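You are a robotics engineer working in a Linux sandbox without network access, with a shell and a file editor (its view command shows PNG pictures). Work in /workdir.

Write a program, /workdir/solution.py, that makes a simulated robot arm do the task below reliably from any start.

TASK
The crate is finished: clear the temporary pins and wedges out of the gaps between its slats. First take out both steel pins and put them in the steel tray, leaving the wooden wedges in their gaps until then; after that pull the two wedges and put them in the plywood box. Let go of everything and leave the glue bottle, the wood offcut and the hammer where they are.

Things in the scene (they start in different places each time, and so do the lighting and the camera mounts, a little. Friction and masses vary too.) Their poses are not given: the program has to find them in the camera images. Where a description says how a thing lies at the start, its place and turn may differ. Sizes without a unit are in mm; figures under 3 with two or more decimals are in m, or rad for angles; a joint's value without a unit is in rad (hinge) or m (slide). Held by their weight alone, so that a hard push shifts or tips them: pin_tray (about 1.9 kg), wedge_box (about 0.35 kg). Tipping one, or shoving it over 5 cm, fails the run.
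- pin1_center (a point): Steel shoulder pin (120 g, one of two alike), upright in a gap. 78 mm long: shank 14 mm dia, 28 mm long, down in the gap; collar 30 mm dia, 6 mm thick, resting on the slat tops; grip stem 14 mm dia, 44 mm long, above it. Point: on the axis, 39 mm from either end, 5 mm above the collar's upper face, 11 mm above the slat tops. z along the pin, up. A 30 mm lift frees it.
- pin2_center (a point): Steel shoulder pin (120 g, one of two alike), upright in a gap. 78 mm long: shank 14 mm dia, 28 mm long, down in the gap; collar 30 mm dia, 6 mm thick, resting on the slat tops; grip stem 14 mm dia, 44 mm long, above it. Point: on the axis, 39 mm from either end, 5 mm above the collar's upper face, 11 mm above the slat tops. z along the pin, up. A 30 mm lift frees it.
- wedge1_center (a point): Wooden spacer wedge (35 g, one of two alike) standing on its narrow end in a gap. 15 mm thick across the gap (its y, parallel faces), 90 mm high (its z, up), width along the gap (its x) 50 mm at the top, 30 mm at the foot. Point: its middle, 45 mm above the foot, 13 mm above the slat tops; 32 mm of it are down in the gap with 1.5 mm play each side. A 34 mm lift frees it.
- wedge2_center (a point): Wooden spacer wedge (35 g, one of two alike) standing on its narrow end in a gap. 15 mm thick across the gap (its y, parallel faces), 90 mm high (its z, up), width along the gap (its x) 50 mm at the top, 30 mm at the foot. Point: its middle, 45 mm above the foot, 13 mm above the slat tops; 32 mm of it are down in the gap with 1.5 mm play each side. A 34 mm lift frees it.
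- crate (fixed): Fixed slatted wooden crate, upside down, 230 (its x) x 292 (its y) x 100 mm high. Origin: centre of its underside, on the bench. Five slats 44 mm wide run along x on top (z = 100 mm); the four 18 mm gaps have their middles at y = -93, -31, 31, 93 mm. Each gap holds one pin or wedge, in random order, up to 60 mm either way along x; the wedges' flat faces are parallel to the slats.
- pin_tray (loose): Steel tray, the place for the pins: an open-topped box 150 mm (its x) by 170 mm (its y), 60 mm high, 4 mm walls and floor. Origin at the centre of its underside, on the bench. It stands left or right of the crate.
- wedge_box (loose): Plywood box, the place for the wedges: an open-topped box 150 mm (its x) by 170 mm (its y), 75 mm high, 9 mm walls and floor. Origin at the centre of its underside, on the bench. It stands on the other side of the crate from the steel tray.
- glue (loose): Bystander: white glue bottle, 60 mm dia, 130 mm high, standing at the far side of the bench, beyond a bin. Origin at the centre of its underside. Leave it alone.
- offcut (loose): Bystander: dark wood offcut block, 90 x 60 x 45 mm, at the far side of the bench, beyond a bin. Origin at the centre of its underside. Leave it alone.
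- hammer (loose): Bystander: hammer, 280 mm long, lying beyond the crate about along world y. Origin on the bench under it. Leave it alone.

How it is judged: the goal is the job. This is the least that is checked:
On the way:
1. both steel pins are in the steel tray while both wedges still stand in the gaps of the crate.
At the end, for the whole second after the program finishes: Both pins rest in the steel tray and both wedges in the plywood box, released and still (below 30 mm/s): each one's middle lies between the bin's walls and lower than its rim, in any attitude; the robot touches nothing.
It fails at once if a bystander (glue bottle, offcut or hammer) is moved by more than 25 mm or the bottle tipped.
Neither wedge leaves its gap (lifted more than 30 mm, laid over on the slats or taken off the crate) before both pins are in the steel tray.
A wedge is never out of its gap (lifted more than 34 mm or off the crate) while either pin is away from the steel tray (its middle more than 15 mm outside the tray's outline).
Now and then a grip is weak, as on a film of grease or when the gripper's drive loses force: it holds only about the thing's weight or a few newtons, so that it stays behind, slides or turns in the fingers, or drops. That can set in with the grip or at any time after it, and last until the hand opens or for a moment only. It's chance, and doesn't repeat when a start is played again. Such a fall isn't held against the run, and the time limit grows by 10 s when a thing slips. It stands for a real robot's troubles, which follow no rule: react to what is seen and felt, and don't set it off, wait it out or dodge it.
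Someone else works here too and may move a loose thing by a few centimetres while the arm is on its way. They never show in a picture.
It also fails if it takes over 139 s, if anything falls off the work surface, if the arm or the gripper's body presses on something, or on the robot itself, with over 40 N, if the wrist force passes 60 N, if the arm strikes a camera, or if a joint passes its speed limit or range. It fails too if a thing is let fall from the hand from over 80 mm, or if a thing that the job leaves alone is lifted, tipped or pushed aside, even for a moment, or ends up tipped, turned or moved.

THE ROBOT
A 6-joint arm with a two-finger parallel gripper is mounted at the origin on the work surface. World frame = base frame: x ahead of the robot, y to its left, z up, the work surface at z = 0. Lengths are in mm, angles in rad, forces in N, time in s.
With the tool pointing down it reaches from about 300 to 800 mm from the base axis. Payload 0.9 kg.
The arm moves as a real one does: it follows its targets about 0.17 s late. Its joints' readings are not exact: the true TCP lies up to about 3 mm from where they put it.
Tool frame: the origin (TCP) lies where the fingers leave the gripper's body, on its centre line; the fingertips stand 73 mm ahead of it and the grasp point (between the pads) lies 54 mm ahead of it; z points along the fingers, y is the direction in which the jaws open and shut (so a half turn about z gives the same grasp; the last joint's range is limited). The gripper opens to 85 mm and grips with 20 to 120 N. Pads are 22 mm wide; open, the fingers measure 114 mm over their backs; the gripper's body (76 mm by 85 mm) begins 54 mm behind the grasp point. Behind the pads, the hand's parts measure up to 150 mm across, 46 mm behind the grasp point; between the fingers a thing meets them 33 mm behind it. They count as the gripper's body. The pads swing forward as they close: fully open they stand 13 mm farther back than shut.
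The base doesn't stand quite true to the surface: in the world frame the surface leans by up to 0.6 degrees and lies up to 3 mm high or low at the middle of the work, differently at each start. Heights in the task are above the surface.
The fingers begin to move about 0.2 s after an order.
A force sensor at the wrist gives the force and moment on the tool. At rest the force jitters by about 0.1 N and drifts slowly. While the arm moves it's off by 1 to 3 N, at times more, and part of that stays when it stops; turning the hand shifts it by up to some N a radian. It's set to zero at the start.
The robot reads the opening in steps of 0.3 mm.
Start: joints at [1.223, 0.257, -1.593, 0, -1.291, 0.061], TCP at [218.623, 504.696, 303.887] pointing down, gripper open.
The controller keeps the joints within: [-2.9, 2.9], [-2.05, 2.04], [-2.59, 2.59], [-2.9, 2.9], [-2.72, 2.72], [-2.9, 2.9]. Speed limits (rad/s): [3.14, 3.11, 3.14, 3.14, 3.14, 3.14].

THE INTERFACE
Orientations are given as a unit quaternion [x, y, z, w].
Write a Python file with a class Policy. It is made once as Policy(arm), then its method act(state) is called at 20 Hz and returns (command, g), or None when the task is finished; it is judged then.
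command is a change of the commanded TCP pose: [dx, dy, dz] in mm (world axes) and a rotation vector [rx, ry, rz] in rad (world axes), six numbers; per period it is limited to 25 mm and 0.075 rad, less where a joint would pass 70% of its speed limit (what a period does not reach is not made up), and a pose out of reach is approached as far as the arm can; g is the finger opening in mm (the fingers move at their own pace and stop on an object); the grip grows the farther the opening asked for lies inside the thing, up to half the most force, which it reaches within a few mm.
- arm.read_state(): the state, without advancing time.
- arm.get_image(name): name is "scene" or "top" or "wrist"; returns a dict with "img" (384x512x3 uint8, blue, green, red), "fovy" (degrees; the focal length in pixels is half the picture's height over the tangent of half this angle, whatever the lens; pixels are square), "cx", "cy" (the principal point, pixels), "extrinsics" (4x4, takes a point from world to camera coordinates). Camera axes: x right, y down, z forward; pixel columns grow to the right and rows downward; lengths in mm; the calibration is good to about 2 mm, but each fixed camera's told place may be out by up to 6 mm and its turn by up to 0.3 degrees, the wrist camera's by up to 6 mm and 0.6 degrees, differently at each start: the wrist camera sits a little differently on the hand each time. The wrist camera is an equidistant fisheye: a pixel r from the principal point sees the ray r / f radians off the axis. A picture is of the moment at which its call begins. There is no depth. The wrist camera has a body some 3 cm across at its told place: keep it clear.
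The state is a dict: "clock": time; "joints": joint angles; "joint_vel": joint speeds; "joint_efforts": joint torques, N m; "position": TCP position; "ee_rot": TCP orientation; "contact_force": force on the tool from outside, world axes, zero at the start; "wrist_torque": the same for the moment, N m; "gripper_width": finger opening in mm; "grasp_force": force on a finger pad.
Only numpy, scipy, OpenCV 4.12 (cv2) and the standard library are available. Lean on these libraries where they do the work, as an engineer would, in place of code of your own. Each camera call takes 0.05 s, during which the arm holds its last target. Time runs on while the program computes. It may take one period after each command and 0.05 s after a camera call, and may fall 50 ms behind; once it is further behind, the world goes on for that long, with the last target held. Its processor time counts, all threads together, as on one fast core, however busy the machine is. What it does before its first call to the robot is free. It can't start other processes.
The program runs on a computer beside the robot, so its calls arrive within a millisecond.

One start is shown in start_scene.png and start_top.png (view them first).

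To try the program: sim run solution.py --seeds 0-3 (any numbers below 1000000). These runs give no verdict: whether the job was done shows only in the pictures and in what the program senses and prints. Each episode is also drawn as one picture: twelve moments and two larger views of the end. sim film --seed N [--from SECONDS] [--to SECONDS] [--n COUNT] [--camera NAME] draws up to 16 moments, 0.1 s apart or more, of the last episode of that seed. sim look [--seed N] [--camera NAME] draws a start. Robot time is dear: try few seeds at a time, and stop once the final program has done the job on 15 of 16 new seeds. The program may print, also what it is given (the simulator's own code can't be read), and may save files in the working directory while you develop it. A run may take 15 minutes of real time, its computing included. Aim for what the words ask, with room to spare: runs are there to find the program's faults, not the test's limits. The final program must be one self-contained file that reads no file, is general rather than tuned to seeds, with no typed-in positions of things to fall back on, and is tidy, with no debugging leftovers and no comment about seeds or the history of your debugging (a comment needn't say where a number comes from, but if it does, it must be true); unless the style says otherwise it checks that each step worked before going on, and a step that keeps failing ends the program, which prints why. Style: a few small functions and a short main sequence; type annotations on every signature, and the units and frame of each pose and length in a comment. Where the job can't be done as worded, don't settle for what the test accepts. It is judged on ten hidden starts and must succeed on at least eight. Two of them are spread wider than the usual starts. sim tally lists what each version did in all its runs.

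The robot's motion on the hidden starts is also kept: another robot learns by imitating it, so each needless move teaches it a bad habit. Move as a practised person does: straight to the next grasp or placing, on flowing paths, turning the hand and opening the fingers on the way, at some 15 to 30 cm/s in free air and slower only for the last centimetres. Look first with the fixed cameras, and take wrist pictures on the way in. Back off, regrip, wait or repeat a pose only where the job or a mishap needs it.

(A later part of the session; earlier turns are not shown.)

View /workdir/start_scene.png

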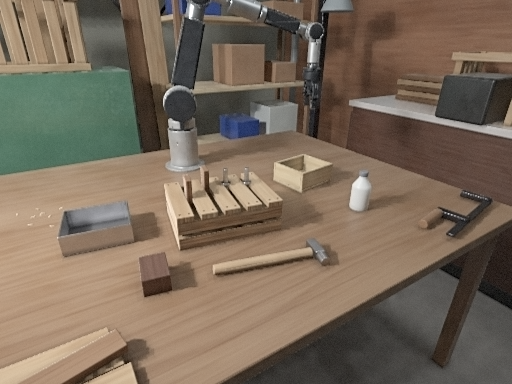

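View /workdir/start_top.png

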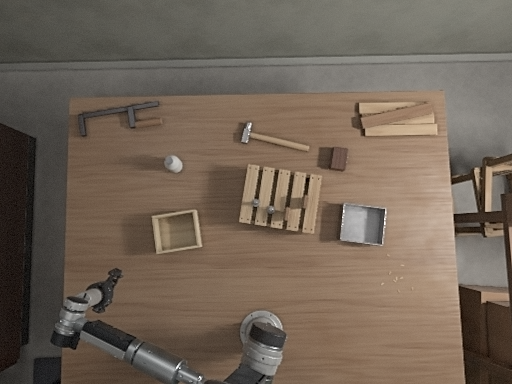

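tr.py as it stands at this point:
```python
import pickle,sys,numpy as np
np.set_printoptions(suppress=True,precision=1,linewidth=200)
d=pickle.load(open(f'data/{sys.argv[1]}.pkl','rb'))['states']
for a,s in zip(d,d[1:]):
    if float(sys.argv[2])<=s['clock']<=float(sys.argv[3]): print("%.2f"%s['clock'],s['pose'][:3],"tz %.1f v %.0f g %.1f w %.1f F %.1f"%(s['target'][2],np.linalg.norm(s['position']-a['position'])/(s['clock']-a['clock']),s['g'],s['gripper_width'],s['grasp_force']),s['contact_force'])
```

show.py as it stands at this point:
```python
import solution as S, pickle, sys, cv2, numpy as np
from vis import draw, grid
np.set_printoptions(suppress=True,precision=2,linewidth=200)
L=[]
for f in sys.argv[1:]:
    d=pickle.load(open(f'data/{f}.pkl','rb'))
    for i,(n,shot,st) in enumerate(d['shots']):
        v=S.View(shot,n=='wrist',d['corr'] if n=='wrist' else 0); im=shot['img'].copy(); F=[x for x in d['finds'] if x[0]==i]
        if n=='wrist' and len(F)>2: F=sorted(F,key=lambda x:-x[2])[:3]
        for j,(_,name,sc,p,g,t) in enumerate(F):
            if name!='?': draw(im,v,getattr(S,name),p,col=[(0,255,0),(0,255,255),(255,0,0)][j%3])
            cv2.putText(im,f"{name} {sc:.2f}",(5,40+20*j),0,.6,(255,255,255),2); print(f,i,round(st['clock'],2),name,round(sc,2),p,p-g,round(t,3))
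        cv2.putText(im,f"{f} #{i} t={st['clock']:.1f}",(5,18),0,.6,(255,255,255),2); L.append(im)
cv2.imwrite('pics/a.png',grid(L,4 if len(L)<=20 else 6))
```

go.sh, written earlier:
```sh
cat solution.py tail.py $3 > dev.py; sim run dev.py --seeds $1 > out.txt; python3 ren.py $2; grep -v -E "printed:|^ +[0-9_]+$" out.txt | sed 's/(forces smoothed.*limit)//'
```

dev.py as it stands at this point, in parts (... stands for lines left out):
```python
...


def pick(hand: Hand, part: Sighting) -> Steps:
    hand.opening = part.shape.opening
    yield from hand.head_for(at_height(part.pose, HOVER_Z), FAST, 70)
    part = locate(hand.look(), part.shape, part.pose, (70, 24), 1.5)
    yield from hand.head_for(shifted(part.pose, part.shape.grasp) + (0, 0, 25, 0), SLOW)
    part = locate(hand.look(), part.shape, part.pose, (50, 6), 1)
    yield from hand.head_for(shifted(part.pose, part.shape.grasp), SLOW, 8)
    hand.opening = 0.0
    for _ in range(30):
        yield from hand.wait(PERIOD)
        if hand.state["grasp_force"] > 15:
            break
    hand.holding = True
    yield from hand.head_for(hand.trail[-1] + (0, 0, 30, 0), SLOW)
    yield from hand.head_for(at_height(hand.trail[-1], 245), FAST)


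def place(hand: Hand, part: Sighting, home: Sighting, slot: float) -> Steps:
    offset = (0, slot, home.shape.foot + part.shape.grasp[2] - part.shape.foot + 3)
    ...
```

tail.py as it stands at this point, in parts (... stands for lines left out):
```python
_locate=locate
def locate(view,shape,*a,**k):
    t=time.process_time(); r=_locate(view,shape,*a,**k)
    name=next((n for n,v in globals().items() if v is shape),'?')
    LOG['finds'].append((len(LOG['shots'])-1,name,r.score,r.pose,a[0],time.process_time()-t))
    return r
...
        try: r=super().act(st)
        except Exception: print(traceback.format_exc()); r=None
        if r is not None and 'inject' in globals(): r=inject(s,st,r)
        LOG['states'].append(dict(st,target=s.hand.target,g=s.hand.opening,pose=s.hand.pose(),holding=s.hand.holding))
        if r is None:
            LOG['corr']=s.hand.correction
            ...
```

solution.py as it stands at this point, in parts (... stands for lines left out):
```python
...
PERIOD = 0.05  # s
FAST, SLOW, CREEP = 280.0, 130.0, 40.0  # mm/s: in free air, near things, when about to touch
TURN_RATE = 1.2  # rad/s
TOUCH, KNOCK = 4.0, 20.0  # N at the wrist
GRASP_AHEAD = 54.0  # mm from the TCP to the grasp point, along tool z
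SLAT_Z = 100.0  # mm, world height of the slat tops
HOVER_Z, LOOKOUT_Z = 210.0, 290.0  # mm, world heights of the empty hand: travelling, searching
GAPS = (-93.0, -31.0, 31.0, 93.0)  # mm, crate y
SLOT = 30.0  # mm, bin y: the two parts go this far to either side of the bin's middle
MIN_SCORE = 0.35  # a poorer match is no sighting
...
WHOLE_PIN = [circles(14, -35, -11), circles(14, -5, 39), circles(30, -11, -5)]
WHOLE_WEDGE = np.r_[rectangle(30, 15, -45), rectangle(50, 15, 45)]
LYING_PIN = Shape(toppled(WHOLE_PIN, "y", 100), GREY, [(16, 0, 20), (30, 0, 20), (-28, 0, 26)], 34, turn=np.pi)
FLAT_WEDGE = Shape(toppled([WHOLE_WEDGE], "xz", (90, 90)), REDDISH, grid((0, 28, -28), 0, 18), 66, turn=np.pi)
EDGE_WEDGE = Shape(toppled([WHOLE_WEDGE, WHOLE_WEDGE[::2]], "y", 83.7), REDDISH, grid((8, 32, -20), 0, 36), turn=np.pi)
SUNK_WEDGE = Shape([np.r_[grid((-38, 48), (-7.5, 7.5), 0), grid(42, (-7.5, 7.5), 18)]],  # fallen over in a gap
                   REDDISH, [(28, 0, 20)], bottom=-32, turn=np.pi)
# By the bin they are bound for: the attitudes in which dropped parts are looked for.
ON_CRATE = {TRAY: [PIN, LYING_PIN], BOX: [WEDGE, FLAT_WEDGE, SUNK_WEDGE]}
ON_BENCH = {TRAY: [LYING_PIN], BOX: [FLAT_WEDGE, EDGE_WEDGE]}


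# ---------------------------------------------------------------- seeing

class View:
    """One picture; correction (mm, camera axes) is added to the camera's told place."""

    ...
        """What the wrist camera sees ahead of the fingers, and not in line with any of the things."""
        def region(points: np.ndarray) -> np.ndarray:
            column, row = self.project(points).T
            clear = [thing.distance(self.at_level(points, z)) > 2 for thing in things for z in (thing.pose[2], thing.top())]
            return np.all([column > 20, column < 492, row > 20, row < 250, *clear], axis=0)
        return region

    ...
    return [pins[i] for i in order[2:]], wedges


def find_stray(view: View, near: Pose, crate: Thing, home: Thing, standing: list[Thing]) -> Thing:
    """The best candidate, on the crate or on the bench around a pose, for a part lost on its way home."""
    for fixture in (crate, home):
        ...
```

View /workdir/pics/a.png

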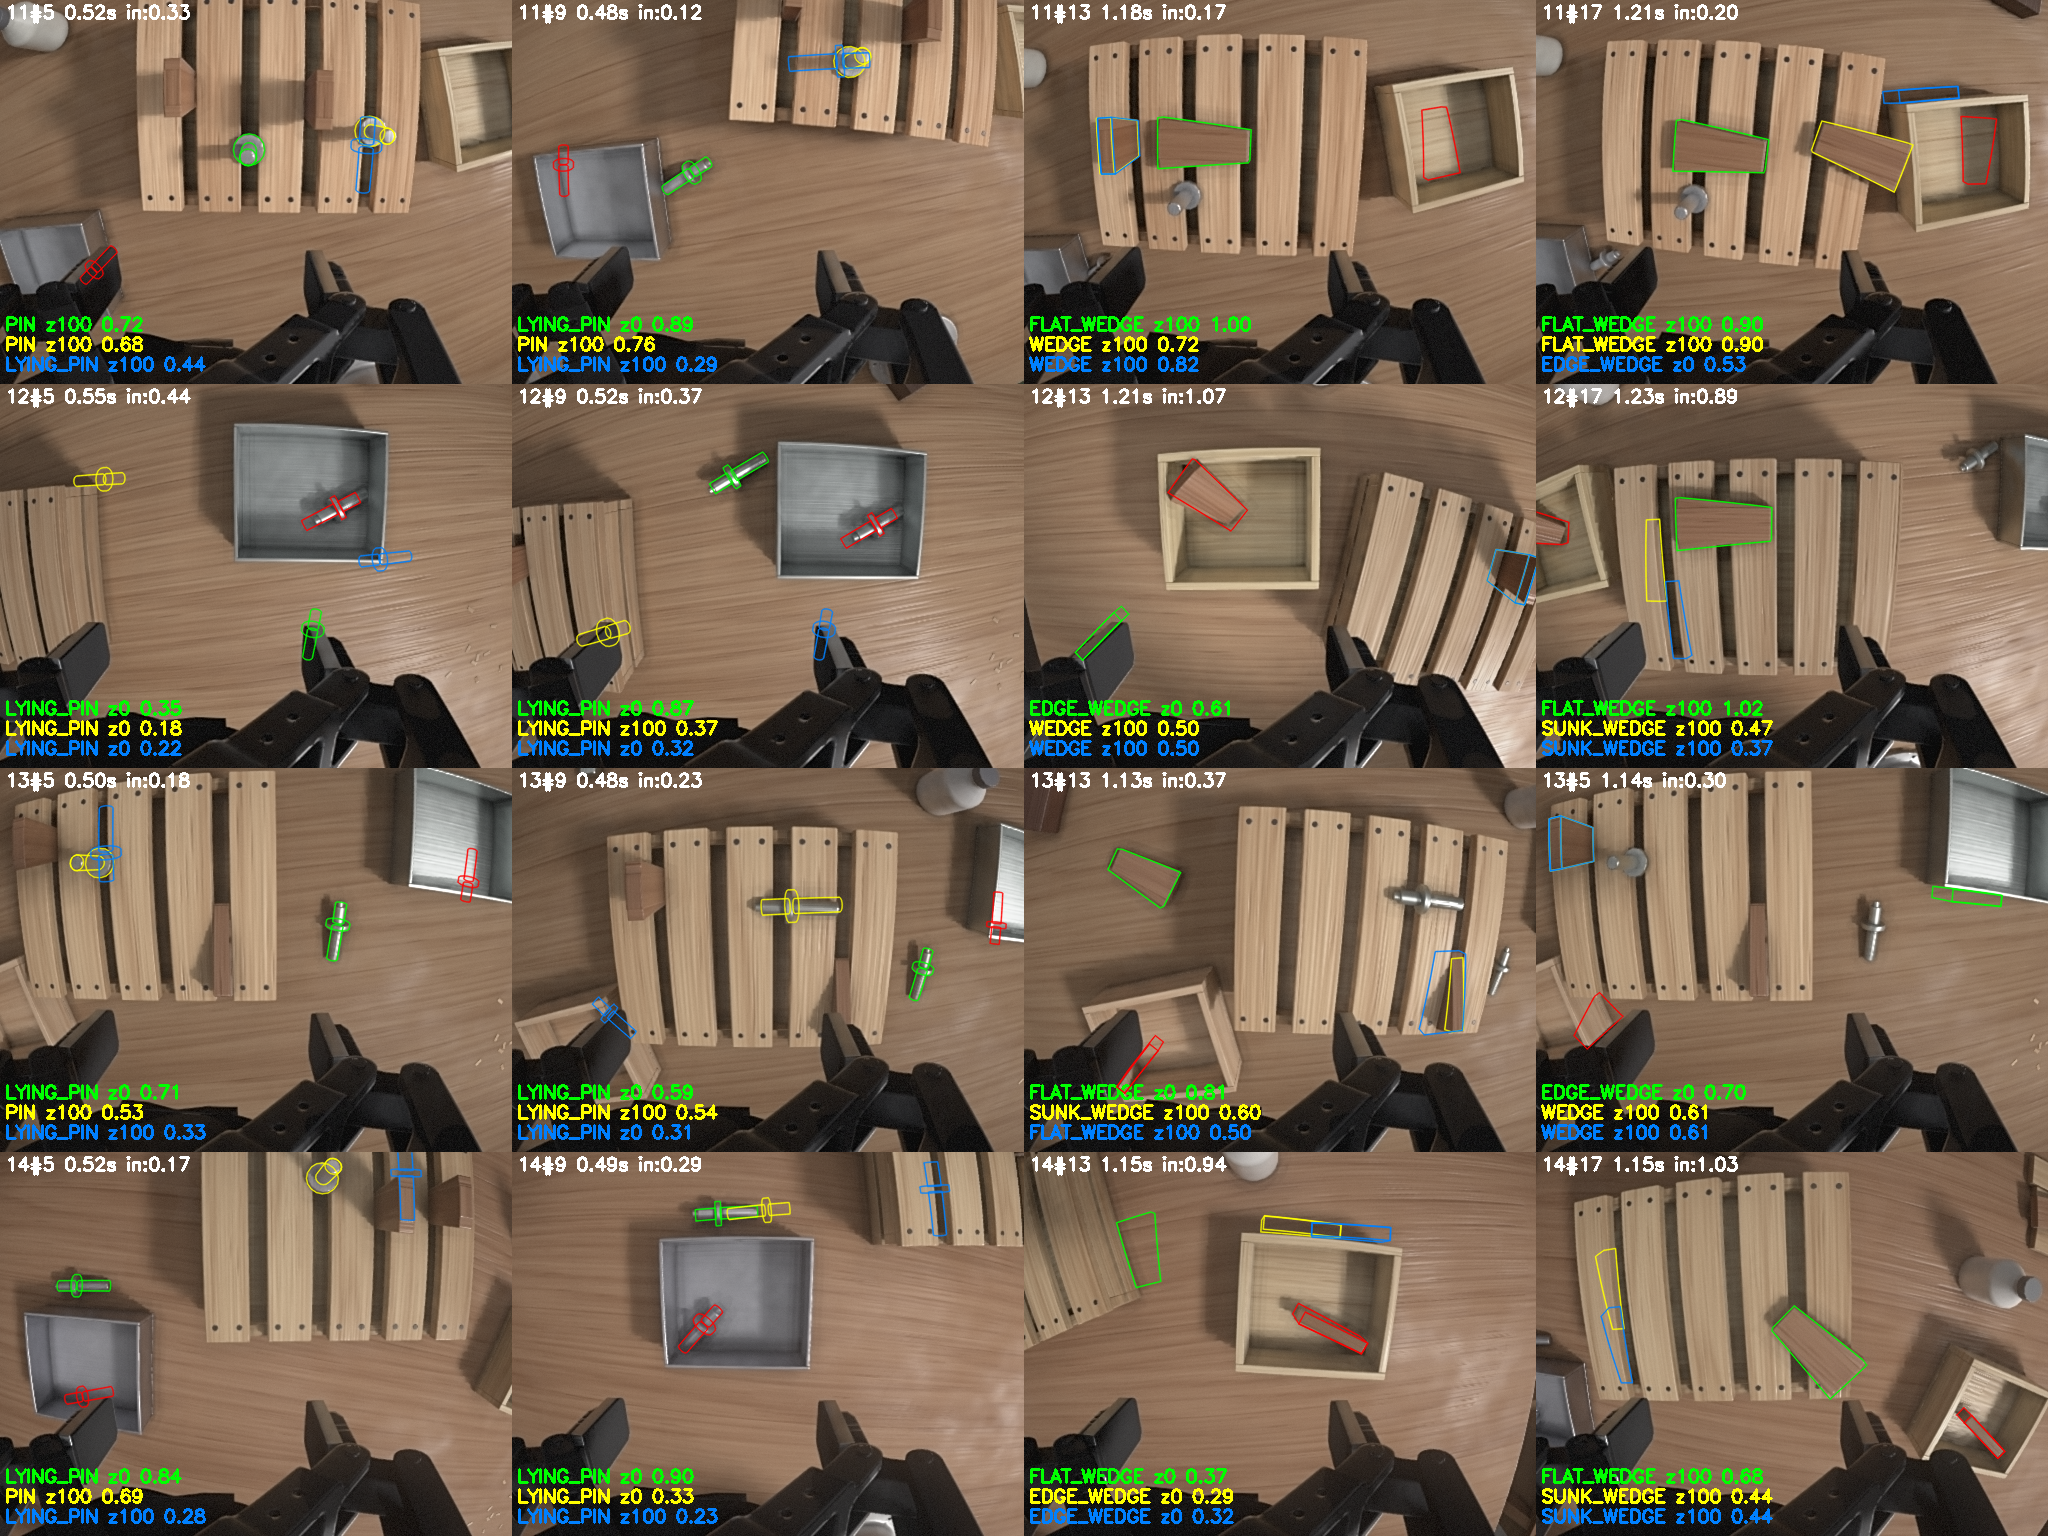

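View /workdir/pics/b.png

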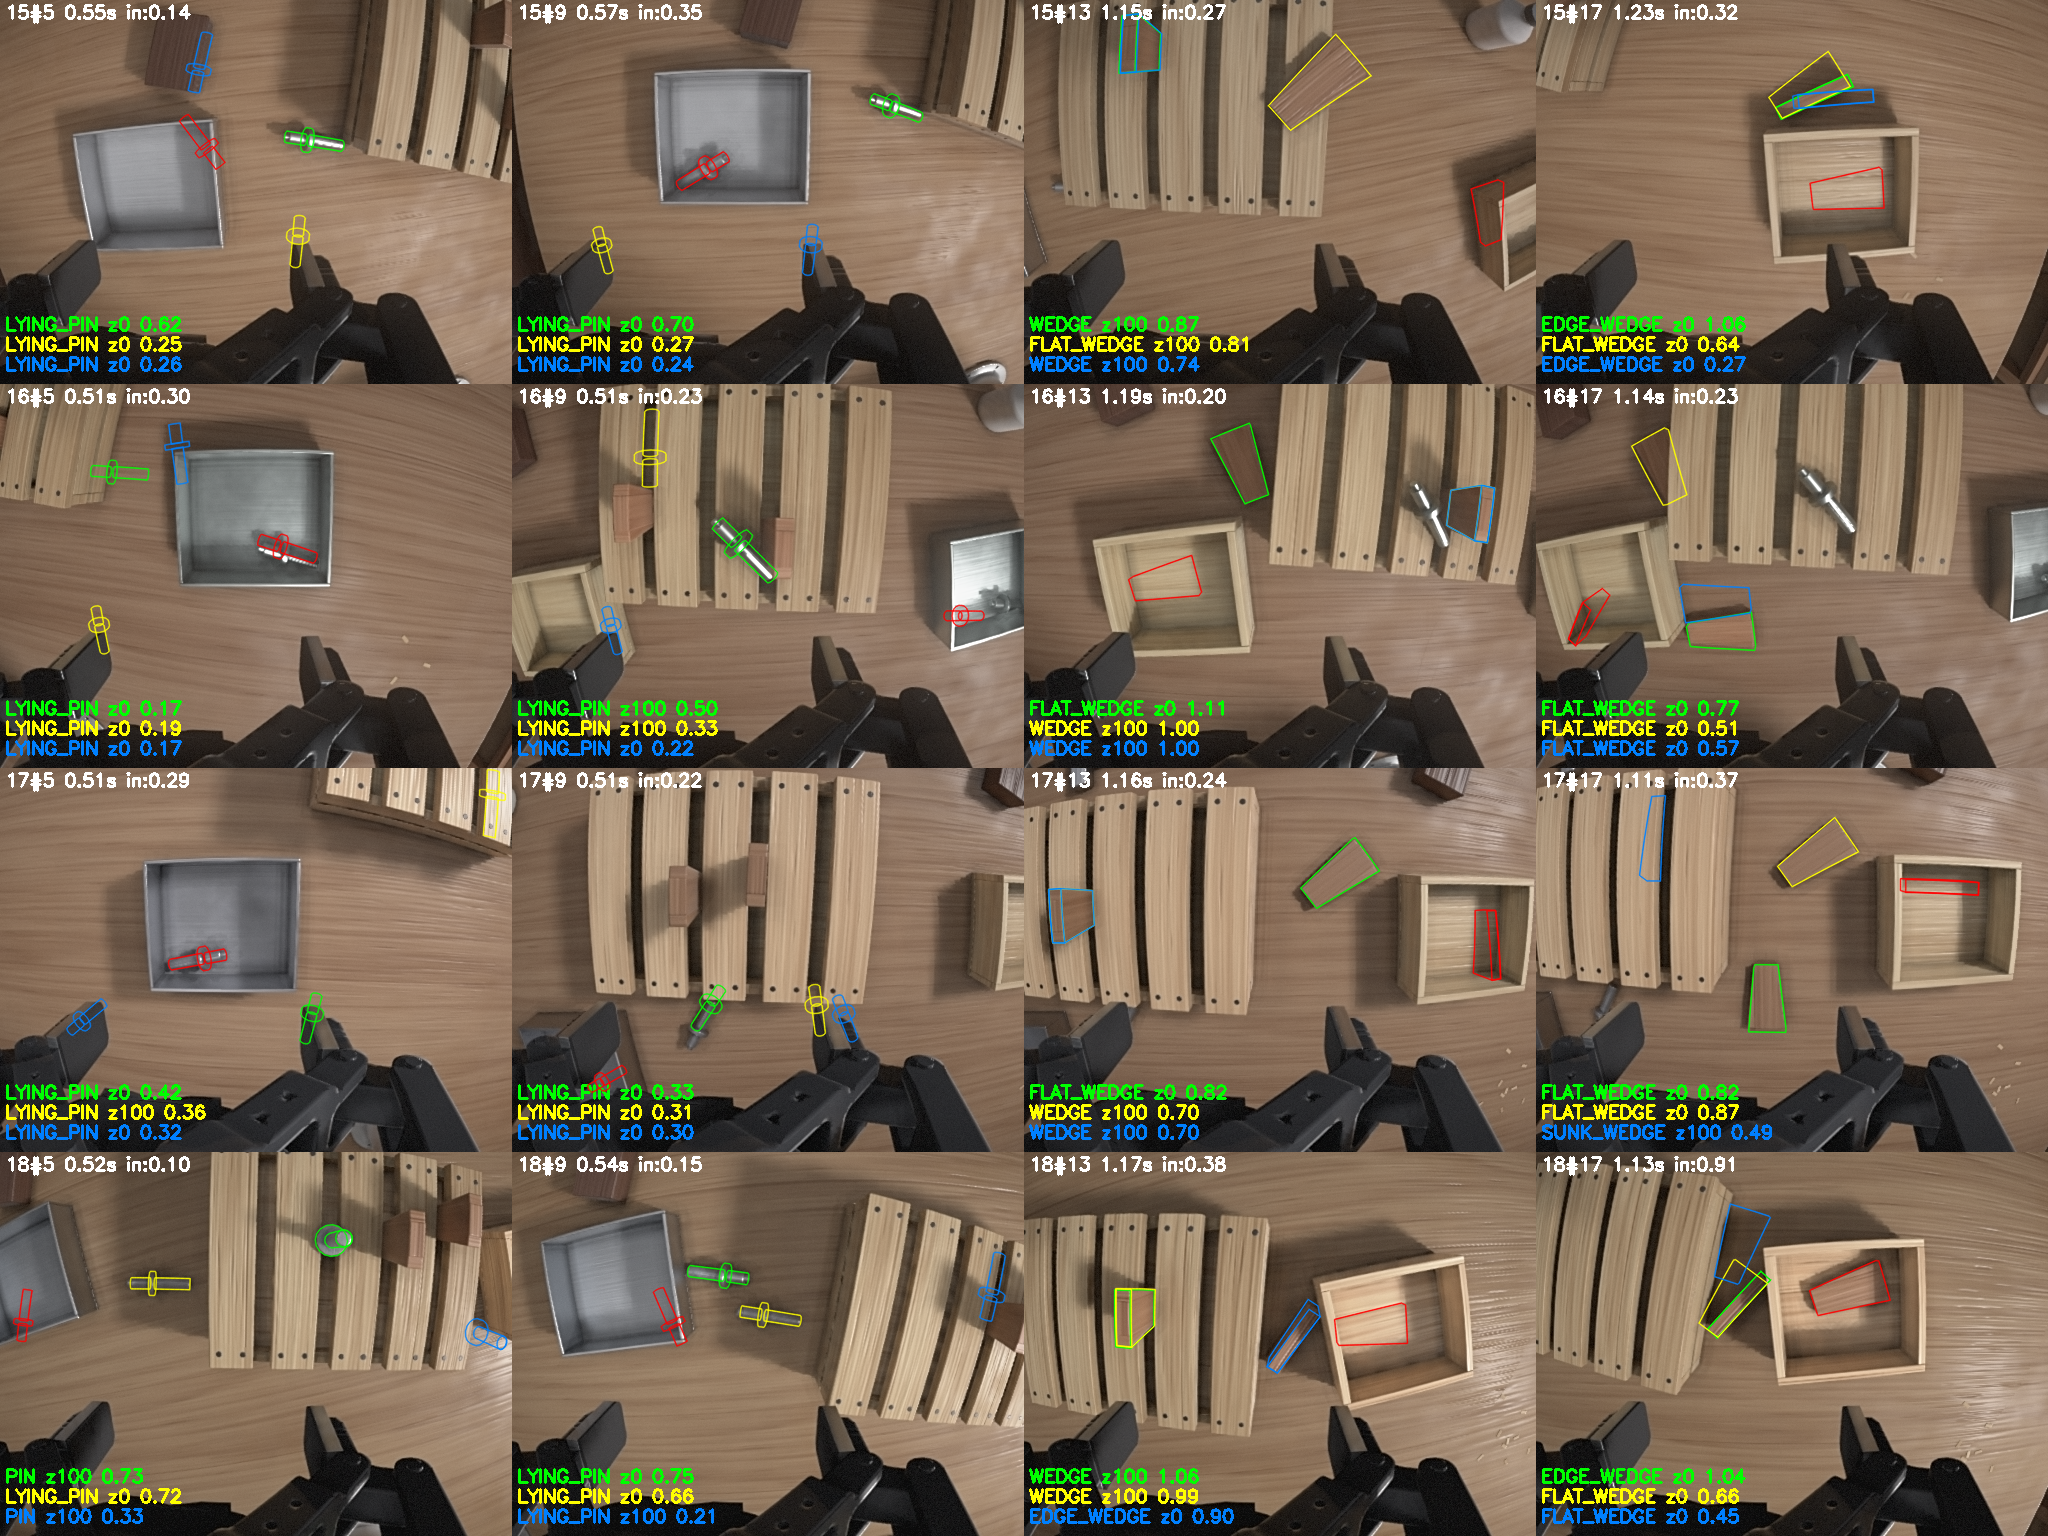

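```bash
cd /workdir; python3 - <<'E'
s=open('solution.py').read()
s=s.replace("""            clear = [thing.distance(self.at_level(points, z)) > 2 for thing in things for z in (thing.pose[2], thing.top())]
            return np.all([column > 20, column < 492, row > 20, row < 250, *clear], axis=0)""","""            clear = [thing.distance(self.at_level(points, z)) > 8  # mm
                     for thing in things for z in np.linspace(thing.pose[2], thing.top(), 5)]
            return np.all([column > 20, column < 492, row > 20, row < 220, *clear], axis=0)""")
s=s.replace("TOUCH, KNOCK = 4.0, 20.0","TOUCH, KNOCK = 4.0, 30.0")
s=s.replace("""HOVER_Z, LOOKOUT_Z = 210.0, 290.0  # mm, world heights of the empty hand: travelling, searching
""","""HOVER_Z, CARRY_Z, LOOKOUT_Z = 210.0, 245.0, 290.0  # mm, world heights of the hand: empty, laden, searching
LOWEST_IN_BIN = 62.0  # mm, world height of the hand at which its wide parts still clear the crate and the bins
""")
s=s.replace("grid((0, 28, -28), 0, 18)","grid((0, 28, -28), 0, 19)")
a=s.index("# By the bin they are bound"); b=s.index("\n\n# ---------------------------------------------------------------- seeing")
s=s[:a]+'''

@dataclass(frozen=True)
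class Kind:
    """A kind of part, and how to look for one that has gone astray."""
    name: str
    upright: Shape
    on_crate: list[Shape]  # its other attitudes on the slats
    on_bench: list[Shape]  # its attitudes on the bench, or fallen over in a bin
    stray_score: float  # least match outside its bin
    home_score: float  # least match inside its bin


PINS = Kind("pin", PIN, [LYING_PIN], [LYING_PIN], 0.42, 0.2)
WEDGES = Kind("wedge", WEDGE, [FLAT_WEDGE, SUNK_WEDGE], [FLAT_WEDGE, EDGE_WEDGE], 0.58, 0.5)


@dataclass
class Job:
    """One part to be put away, and what is around it."""
    kind: Kind
    part: Thing
    home: Thing  # its bin
    number: int  # how many parts the bin holds once this one is in
    crate: Thing
    waiting: list[Thing]  # the other parts still in the crate
'''+s[b:]
s=s[:s.index("def find_stray")]+'''def find_stray(view: View, near: Pose, job: Job) -> Thing:
    """The best candidate for a lost part, on the crate or on the bench around a pose."""
    for fixture in (job.crate, job.home):
        seen = locate(view, fixture.shape, fixture.pose, (40, 40), 3, fixture.shape.turn)
        if seen.score > 0.5:  # else too little of it is in view to improve on the pose known
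            fixture.pose = seen.pose
    view.ignore(job.crate)
    view.ignore(job.home)
    slats, bench = view.clear_of(job.waiting), view.clear_of([job.crate, job.home, *job.waiting])
    return best([locate(view, shape, at_height(job.crate.pose, SLAT_Z), (120, 150), 2, shape.turn, slats)
                 for shape in (job.kind.upright, *job.kind.on_crate)] +
                [locate(view, shape, at_height(near, 0), (180, 220), 2.5, shape.turn, bench)
                 for shape in job.kind.on_bench])


def count_home(view: View, job: Job) -> int:
    """How many parts are seen in the bin, up to the number that should be there."""
    found: list[Thing] = []

    def unclaimed(points: np.ndarray) -> np.ndarray:
        return (job.home.distance(points) < -16) & view.clear_of(found)(points)

    for _ in range(job.number):
        found.append(best([locate(view, shape, at_height(job.home.pose, job.home.shape.bottom - shape.bottom),
                                  (60, 70), 2, shape.turn, unclaimed)
                           for shape in (job.kind.upright, *job.kind.on_bench)]))
    return sum(part.score > job.kind.home_score for part in found)


# ---------------------------------------------------------------- moving

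class Hand:
    """A lead point runs along straight legs; the command is its moving average, which rounds the corners."""

    def __init__(self, arm: Any) -> None:
        self.arm = arm
        self.state = arm.read_state()
        self.target = self.pose()  # as last commanded
        self.trail = deque([self.target] * 9, maxlen=9)  # the lead point's last poses
        self.opening = self.state["gripper_width"]  # mm, as commanded
        self.held: Optional[np.ndarray] = None  # mm, hand frame: the point under the held part's middle
        self.correction = np.zeros(3)  # mm, wrist camera axes

    def pose(self) -> Pose:
        """The measured pose of the grasp point."""
        axes = Rotation.from_quat(self.state["ee_rot"]).as_matrix()
        return np.r_[self.state["position"] + GRASP_AHEAD * axes[:, 2], np.arctan2(axes[1, 0], axes[0, 0])]

    def look(self) -> View:
        """Take a wrist picture."""
        return View(self.arm.get_image("wrist"), True, self.correction)

    def calibrate(self) -> None:
        """Find how the wrist camera sits on the hand from where it sees the fully open pads."""
        view = self.look()
        pads = match(view, OPEN_PADS, self.pose(), (9, 9), 1, lifts=np.arange(-6, 7, 2))
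        pads = match(view, OPEN_PADS, pads.pose, (2, 2), 0.4, lifts=np.arange(-1.5, 2, 0.5))
        self.correction = view.axes @ (self.pose() - trusted(pads, "the finger pads").pose)[:3]

    def step(self, goal: Pose, speed: float) -> Command:
        """One period's command, with the lead point running towards a goal at speed (mm/s)."""
        way = goal - self.trail[-1]
        duration = max(np.linalg.norm(way[:3]) / speed, abs(way[3]) / TURN_RATE, PERIOD)
        self.trail.append(self.trail[-1] + way * PERIOD / duration)
        change = np.average(self.trail, axis=0, weights=np.hanning(11)[1:-1]) - self.target
        change /= max(1, np.linalg.norm(change[:3]) / 20, abs(change[3]) / 0.07)  # mm, rad: what a period allows
        self.target = self.target + change
        return np.r_[change[:3], 0, 0, change[3]], self.opening

    def check(self) -> None:
        """Raise if the held part is gone or the hand has run into something."""
        if self.held is not None and self.state["gripper_width"] < EMPTY:
            self.held = None
            raise Mishap("it slipped out of the fingers")
        if np.linalg.norm(self.state["contact_force"]) > KNOCK:
            self.halt()
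            raise Mishap("the hand ran into something")

    def halt(self) -> None:
        """Stay at the measured pose."""
        self.trail.extend([self.pose()] * len(self.trail))

    def wait(self, seconds: float) -> Steps:
        """Let the motion under way run out."""
        for _ in range(round(seconds / PERIOD)):
            yield self.step(self.trail[-1], SLOW)

    def head_for(self, goal: Pose, speed: float, within: float = np.inf, until_touch: bool = False) -> Steps:
        """Lead to a goal at speed (mm/s); go on once the hand is within so many mm, or has touched down."""
        free = self.state["contact_force"][2]
        patience = 2.0  # s for the hand to catch up with the lead point
        while not (led := np.allclose(self.trail[-1], goal)) or np.linalg.norm((self.pose() - goal)[:3]) > within:
            if until_touch and self.state["contact_force"][2] - free > TOUCH:
                return self.halt()
            self.check()
            patience -= PERIOD * led
            if patience < 0:
                raise Mishap("the hand did not get to its goal")
            yield self.step(goal, speed)

    def back_off(self) -> Steps:
        """Rise clear of everything after a mishap, and start afresh from the measured pose."""
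        goal = at_height(self.trail[-1], CARRY_Z)
        while not np.allclose(self.target, goal):
            yield self.step(goal, FAST)
        yield from self.wait(0.25)
        if np.linalg.norm((self.pose() - goal)[:3]) > 5:  # mm: the arm has dropped steps it could not make
            self.target = self.pose()

    def grip(self) -> Steps:
        """Shut the fingers; if they find a part but hold it feebly, take hold again."""
        wide = self.opening
        for _ in range(3):
            self.opening = 0.0
            for _ in range(14):
                yield from self.wait(PERIOD)
                if self.state["gripper_width"] < EMPTY:
                    raise Mishap("the fingers shut on nothing")
                if self.state["grasp_force"] > FIRM:
                    return
            self.opening = wide
            yield from self.wait(0.4)
        raise Mishap("the grip stays weak")

    def release(self) -> Steps:
        """Open the fingers just clear of the held part."""
        width = self.state["gripper_width"]  # mm
        self.opening, self.held = width + 18, None
        for _ in range(20):
            yield from self.wait(PERIOD)
            if self.state["gripper_width"] > width + 4:
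                return
        raise Mishap("the fingers did not open")


# ---------------------------------------------------------------- the job

def grasp_pose(part: Thing) -> Pose:
    """The hand at a part's first grasp, in the half turn that keeps the camera facing away from the base."""
    pose = shifted(part.pose, part.shape.grasps[0])
    pose[3] -= np.pi * np.round((pose[3] - np.arctan2(pose[1], pose[0])) / np.pi)
    return pose


def with_clear_grasp(part: Thing, obstacles: list[Thing]) -> Thing:
    """A fallen part with the first of its grasps at which the hand stays clear of the obstacles."""
    jaw = part.shape.opening / 2
    sections = ((11, jaw + 8, -18), (14, jaw + 28, 25), (20, 75, 46), (38, 43, 54))  # mm, hand frame: +-x, +-y, z
    hand = np.vstack([grid(np.linspace(-x, x, 7), np.linspace(-y, y, 13), z) for x, y, z in sections])
    for margin in (6, 1):  # mm
        for grasp in part.shape.grasps:
            points = to_world(shifted(part.pose, grasp), hand)
            if all(np.maximum(other.distance(points), points[:, 2] - other.top()).min() > margin for other in obstacles):
                return replace(part, shape=replace(part.shape, grasps=[grasp], turn=0.1))
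    raise Mishap("it lies where the hand has no room")


def pick(hand: Hand, part: Thing) -> Steps:
    """Come down on a part, correcting from two wrist pictures on the way, grip it and draw it straight up."""
    hand.opening = part.shape.opening
    yield from hand.head_for(at_height(grasp_pose(part), HOVER_Z), FAST, within=70)
    update(part, "it", hand.look(), (70, 24), 1.5)
    yield from hand.head_for(shifted(grasp_pose(part), (0, 0, 25)), SLOW)
    update(part, "it", hand.look(), (40, 8), 1)
    if part.shape in (PIN, WEDGE):
        yield from hand.head_for(grasp_pose(part), SLOW, within=8)
    else:  # the fingertips go right down to the surface
        yield from hand.head_for(grasp_pose(part), CREEP, within=3, until_touch=True)
    yield from hand.grip()
    hand.held = to_frame(grasp_pose(part), to_world(part.pose, (0, 0, part.shape.bottom)))
    yield from hand.head_for(shifted(grasp_pose(part), (0, 0, 30)), SLOW)
    yield from hand.head_for(at_height(grasp_pose(part), CARRY_Z), FAST)


def place(hand: Hand, job: Job) -> Steps:
    """Set the held part down in its bin, the first one on the far side, and follow the bin if it is moved."""
    home = job.home
    side = np.sign(home.pose[1] - job.crate.pose[1]) * (1 if job.number == 1 else -1)
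    spot = (-hand.held[0], side * SLOT, max(home.shape.bottom + 3 - hand.held[2], LOWEST_IN_BIN))  # mm, bin frame
    yield from hand.head_for(at_height(shifted(home.pose, spot), CARRY_Z), FAST, within=70)
    update(home, "its bin", hand.look(), (70, 70), 3)
    yield from hand.head_for(shifted(home.pose, spot) + (0, 0, 40, 0), FAST)
    yield from hand.head_for(shifted(home.pose, spot) + (0, 0, 30, 0), CREEP)  # the part may hang lower after a slip
    update(home, "its bin", hand.look(), (45, 45), 3)
    yield from hand.head_for(shifted(home.pose, spot), CREEP, within=5, until_touch=True)
    yield from hand.release()
    yield from hand.head_for(at_height(hand.trail[-1], HOVER_Z), FAST)


def search(hand: Hand, job: Job) -> Steps:
    """Look for a lost part from above; return it, or None if it has fallen into its bin."""
    here = hand.trail[-1]
    around = [np.r_[here[:2] * np.clip(np.hypot(*here[:2]) + out, 330, 720) / np.hypot(*here[:2]), LOOKOUT_Z, here[3]]
              for out in (-120, 70)]  # mm, towards the base and away from it, within reach
    over_bin = shifted(job.home.pose, (-45, 0, LOOKOUT_Z))
    for lookout in [over_bin if job.home.distance(here[:3]) < 0 else here, *around, over_bin]:
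        yield from hand.head_for(lookout, FAST, within=6)
        view = hand.look()
        stray = find_stray(view, here, job)
        if stray.score > job.kind.stray_score:
            upright = stray.shape is job.kind.upright
            return stray if upright else with_clear_grasp(stray, [job.crate, job.home, *job.waiting])
        if lookout is over_bin and count_home(view, job) == job.number:
            return None
    raise Mishap("it is nowhere to be seen")


def put_away(hand: Hand, job: Job) -> Steps:
    """Get one part into its bin, finding it again and starting over after a mishap."""
    for attempt in range(TRIES):
        try:
            if hand.held is None:
                part = (yield from search(hand, job)) if attempt else job.part
                if part is None:
                    return
                yield from pick(hand, part)
            yield from place(hand, job)
            return
        except Mishap as mishap:
            print(f"{job.kind.name} {job.number}: {mishap}")
            if hand.held is None:
                hand.opening = max(job.part.shape.opening, hand.state["gripper_width"] + 10)
            yield from hand.back_off()
    raise Mishap(f"{job.kind.name} {job.number} is not in its bin after {TRIES} tries")


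def clear_crate(hand: Hand) -> Steps:
    """Both pins, then both wedges; of each pair, first the one nearer its bin."""
    top = View(hand.arm.get_image("top"))
    hand.calibrate()
    crate, tray, box = find_fixtures(top)
    pins, wedges = find_parts(top, crate)
    for kind, parts, home in ((PINS, pins, tray), (WEDGES, wedges, box)):
        parts.sort(key=lambda part: abs(to_frame(part.pose, home.pose[:3])[1]))
        for number in (1, 2):
            part = parts.pop(0)
            yield from put_away(hand, Job(kind, part, home, number, crate, pins + wedges))
    yield from hand.wait(0.5)


class Policy:
    """Runs clear_crate, one command per period."""

    def __init__(self, arm: Any) -> None:
        self.hand = Hand(arm)
        self.steps = clear_crate(self.hand)

    def act(self, state: dict) -> Optional[Command]:
        self.hand.state = state
        try:
            return next(self.steps, None)
        except Mishap as mishap:
            print(f"Stopped: {mishap}")
            return None
'''
s=s.replace("GRASP_AHEAD = 54.0","FIRM = 15.0  # N on a pad\nEMPTY = 5.0  # mm: fingers closer than this hold nothing\nGRASP_AHEAD = 54.0")
# the half turn is fixed once, when the grasp is chosen
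s=s.replace('''    """The hand at a part's first grasp, in the half turn that keeps the camera facing away from the base."""
    pose = shifted(part.pose, part.shape.grasps[0])
    pose[3] -= np.pi * np.round((pose[3] - np.arctan2(pose[1], pose[0])) / np.pi)
    return pose''','''    """The hand at a part's first grasp, in the half turn nearest to a world yaw (rad)."""
    return shifted(part.pose, part.shape.grasps[0]) - (0, 0, 0, np.pi * np.round((part.pose[3] - yaw) / np.pi))''').replace("def grasp_pose(part: Thing)","def grasp_pose(part: Thing, yaw: float)")
a=s.index("    hand.opening = part.shape.opening\n    yield"); b=s.index("\n\ndef place")
s=s[:a]+'''    hand.opening = part.shape.opening
    above = at_height(grasp_pose(part, np.arctan2(part.pose[1], part.pose[0])), HOVER_Z)  # camera away from the base
    yield from hand.head_for(above, FAST, within=70)
    update(part, "it", hand.look(), (70, 24), 1.5)
    yield from hand.head_for(shifted(grasp_pose(part, above[3]), (0, 0, 25)), SLOW)
    update(part, "it", hand.look(), (40, 8), 1)
    grasp = grasp_pose(part, above[3])
    if part.shape in (PIN, WEDGE):
        yield from hand.head_for(grasp, SLOW, within=8)
    else:  # a fallen part: the fingertips go right down to the surface
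        yield from hand.head_for(grasp, CREEP, within=3, until_touch=True)
    yield from hand.grip()
    hand.held = to_frame(hand.trail[-1], to_world(part.pose, (0, 0, part.shape.bottom)))
    yield from hand.head_for(shifted(grasp, (0, 0, 30)), SLOW)
    yield from hand.head_for(at_height(grasp, CARRY_Z), FAST)
'''+s[b:]
open('solution.py','w').write(s)
t=open('tail.py').read()
t=t.replace("holding=s.hand.holding","holding=s.hand.held is not None").replace("if v is shape","if isinstance(v,Shape) and v.hulls is shape.hulls")
open('tail.py','w').write(t)
E
cat > x.py <<'E'
TRAY=replace(TRAY,bottom=-4); BOX=replace(BOX,bottom=-19); LOWEST_IN_BIN=0
_cc=clear_crate
def clear_crate(hand):
    yield from _cc(hand)
    yield from hand.head_for(np.array([700,0,245,0.]),FAST,5)
    for k in range(40): yield hand.step(np.array([880,0,245,0.]),SLOW)
    print('reach',hand.pose(),hand.state['ee_rot'])
E
sh go.sh 4 x x.py; python3 tr.py x4 0 40 | awk -F'[][]' '{split($4,a," "); if (a[3]>9) print}'; python3 show.py x4 | cut -c1-120;  python3 tr.py x4 0 60 | tail -30 | awk 'NR%3==0'
```

View /workdir/pics/a.png

```text
seed 4: ran (36.67 s, 0.47 s of it while the program computed)
  peaks : {'wrist_N': 35.31, 'joint_speed': 0.6}
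    reach [843.01   0.5  235.97   0.  ] [ 1.    0.    0.01 -0.  ]
seed 4 drawn, picture: /workdir/pics/film_46_4.png
1 run
7.72 [ 512.4 -273.4   67.1] tz 67.1 v 19 g 30.5 w 12.5 F 61.5 [-1.6  3.1 27.9]
7.77 [ 512.5 -273.4   67. ] tz 67.1 v 3 g 30.5 w 12.5 F 61.5 [-3.   3.9 28.4]
7.82 [ 512.6 -273.5   67. ] tz 67.1 v 1 g 30.5 w 12.5 F 61.5 [-3.1  4.1 28.2]
7.87 [ 512.5 -273.5   67. ] tz 67.1 v 0 g 30.5 w 12.5 F 61.5 [-3.1  4.  28.1]
7.92 [ 512.5 -273.4   67. ] tz 67.1 v 0 g 30.5 w 12.5 F 61.5 [-3.2  4.1 28.1]
15.32 [ 519.9 -213.9   67.3] tz 67.3 v 14 g 30.5 w 12.5 F 61.8 [-2.   3.4 30.3]
15.37 [ 520.1 -213.9   67.3] tz 67.3 v 3 g 30.5 w 12.5 F 61.8 [-3.5  4.2 30.7]
15.42 [ 520.1 -214.    67.3] tz 67.3 v 0 g 30.5 w 12.5 F 61.8 [-3.9  4.4 30.7]
15.47 [ 520.1 -214.    67.3] tz 67.3 v 0 g 30.5 w 12.5 F 61.8 [-3.9  4.4 30.6]
15.52 [ 520.2 -214.    67.3] tz 67.3 v 1 g 30.5 w 12.5 F 61.6 [-4.4  4.5 28.7]
22.37 [448.3 494.   79.5] tz 79.5 v 4 g 32.2 w 14.2 F 65.4 [-3.2 -3.  32.9]
22.42 [448.4 494.   79.5] tz 79.5 v 1 g 32.2 w 14.2 F 65.7 [-5.1 -5.2 35.2]
22.47 [448.4 494.   79.5] tz 79.5 v 0 g 32.2 w 14.2 F 65.7 [-5.2 -5.4 35.3]
22.52 [448.4 494.   79.6] tz 79.5 v 1 g 32.2 w 14.2 F 65.1 [-5.2 -5.5 30. ]
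22.57 [448.4 494.   79.6] tz 79.5 v 1 g 32.2 w 14.2 F 64.2 [-3.8 -3.6 23.4]
29.72 [448.9 433.3  79.7] tz 79.7 v 41 g 32.5 w 14.5 F 64.0 [-2.1 -3.4 28.5]
29.77 [449.  433.4  79.7] tz 79.7 v 3 g 32.5 w 14.5 F 64.1 [-4.1 -3.6 37.7]
29.82 [449.1 433.4  79.7] tz 79.7 v 1 g 32.5 w 14.5 F 63.8 [-4.6 -4.4 35.1]
29.87 [449.1 433.4  79.7] tz 79.7 v 1 g 32.5 w 14.5 F 63.2 [-4.7 -4.4 30.2]
29.92 [449.1 433.4  79.7] tz 79.7 v 1 g 32.5 w 14.5 F 62.5 [-3.7 -3.2 24.8]
x4 1 0.05 TRAY 1.12 [ 506.01 -237.77    0.     -0.15] [  6.01 112.23   0.    -0.15] 0.076
x4 1 0.05 TRAY 0.77 [442. 468.   0.   0.] [-58. -82.   0.   0.] 0.076
x4 1 0.05 CRATE 0.74 [458.   100.     0.    -0.24] [-92.   100.     0.    -0.24] 0.171
x4 2 2.72 PIN 0.96 [475.86   1.44 100.    -0.24] [ 6.91 -0.15  0.    0.  ] 0.008
x4 3 3.17 PIN 0.84 [475.01   2.16 100.    -0.24] [-0.85  0.72  0.    0.  ] 0.008
x4 4 5.82 TRAY 1.27 [ 515.74 -243.76    0.     -0.12] [ 9.73 -5.99  0.    0.02] 0.04
x4 5 6.67 TRAY 0.98 [ 515.74 -243.76    0.     -0.12] [0. 0. 0. 0.] 0.038
x4 6 10.07 PIN 0.83 [521.99 118.59 100.    -0.24] [4.18 1.3  0.   0.  ] 0.008
x4 7 10.52 PIN 0.78 [522.48 118.47 100.    -0.24] [ 0.49 -0.12  0.    0.  ] 0.007
x4 8 13.42 TRAY 1.3 [ 515.74 -243.76    0.     -0.12] [0. 0. 0. 0.] 0.032
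x4 9 14.27 TRAY 1.02 [ 515.74 -243.76    0.     -0.12] [0. 0. 0. 0.] 0.036
x4 10 17.72 WEDGE 0.7 [490.09 190.21 100.    -0.24] [10.01 -0.13  0.    0.  ] 0.008
x4 11 18.17 WEDGE 1.09 [484.86 192.   100.    -0.24] [-5.22  1.79  0.    0.  ] 0.012
x4 12 20.92 BOX 0.66 [448.5 463.    0.    0. ] [4.5 3.  0.  0. ] 0.036
x4 13 21.77 BOX 0.56 [448.5 461.5   0.    0. ] [ 0.  -1.5  0.   0. ] 0.036
x4 14 24.82 WEDGE 0.99 [507.09  57.63 100.    -0.24] [4.   0.57 0.   0.  ] 0.008
x4 15 25.27 WEDGE 1.07 [506.73  58.24 100.    -0.24] [-0.37  0.6   0.    0.  ] 0.016
x4 16 28.32 BOX 0.59 [448.5 463.    0.    0. ] [0.  1.5 0.  0. ] 0.037
x4 17 29.17 BOX 0.51 [448.5 461.5   0.    0. ] [ 0.  -1.5  0.   0. ] 0.036
33.92 [738.3   0.8 246.3] tz 245.0 v 127 g 32.5 w 32.4 F 0.0 [ 0.1  1.4 -0. ]
34.07 [757.7   0.8 246.2] tz 245.0 v 130 g 32.5 w 32.4 F 0.0 [-0.2  1.  -0.6]
34.22 [777.3   0.8 246.4] tz 245.0 v 131 g 32.5 w 32.4 F 0.0 [0.2 0.5 0.1]
34.37 [797.    0.8 246.9] tz 245.0 v 132 g 32.5 w 32.4 F 0.0 [-0.4  0.4 -0.3]
34.52 [817.    0.9 248.8] tz 245.0 v 135 g 32.5 w 32.4 F 0.0 [0.2 0.1 0.4]
34.67 [832.4   0.9 245.1] tz 245.0 v 104 g 32.5 w 32.4 F 0.0 [0.6 0.3 0.7]
34.82 [837.3   0.9 235.9] tz 245.0 v 32 g 32.5 w 32.4 F 0.0 [-0.4  1.3 -0.9]
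34.97 [839.9   0.9 237.5] tz 245.0 v 18 g 32.5 w 32.4 F 0.0 [-0.   0.4 -0. ]
35.12 [842.3   0.8 237. ] tz 245.0 v 12 g 32.5 w 32.4 F 0.0 [ 0.   0.9 -0. ]
35.27 [843.    0.5 236. ] tz 245.0 v 6 g 32.5 w 32.4 F 0.0 [-0.   0.8 -0.1]
```

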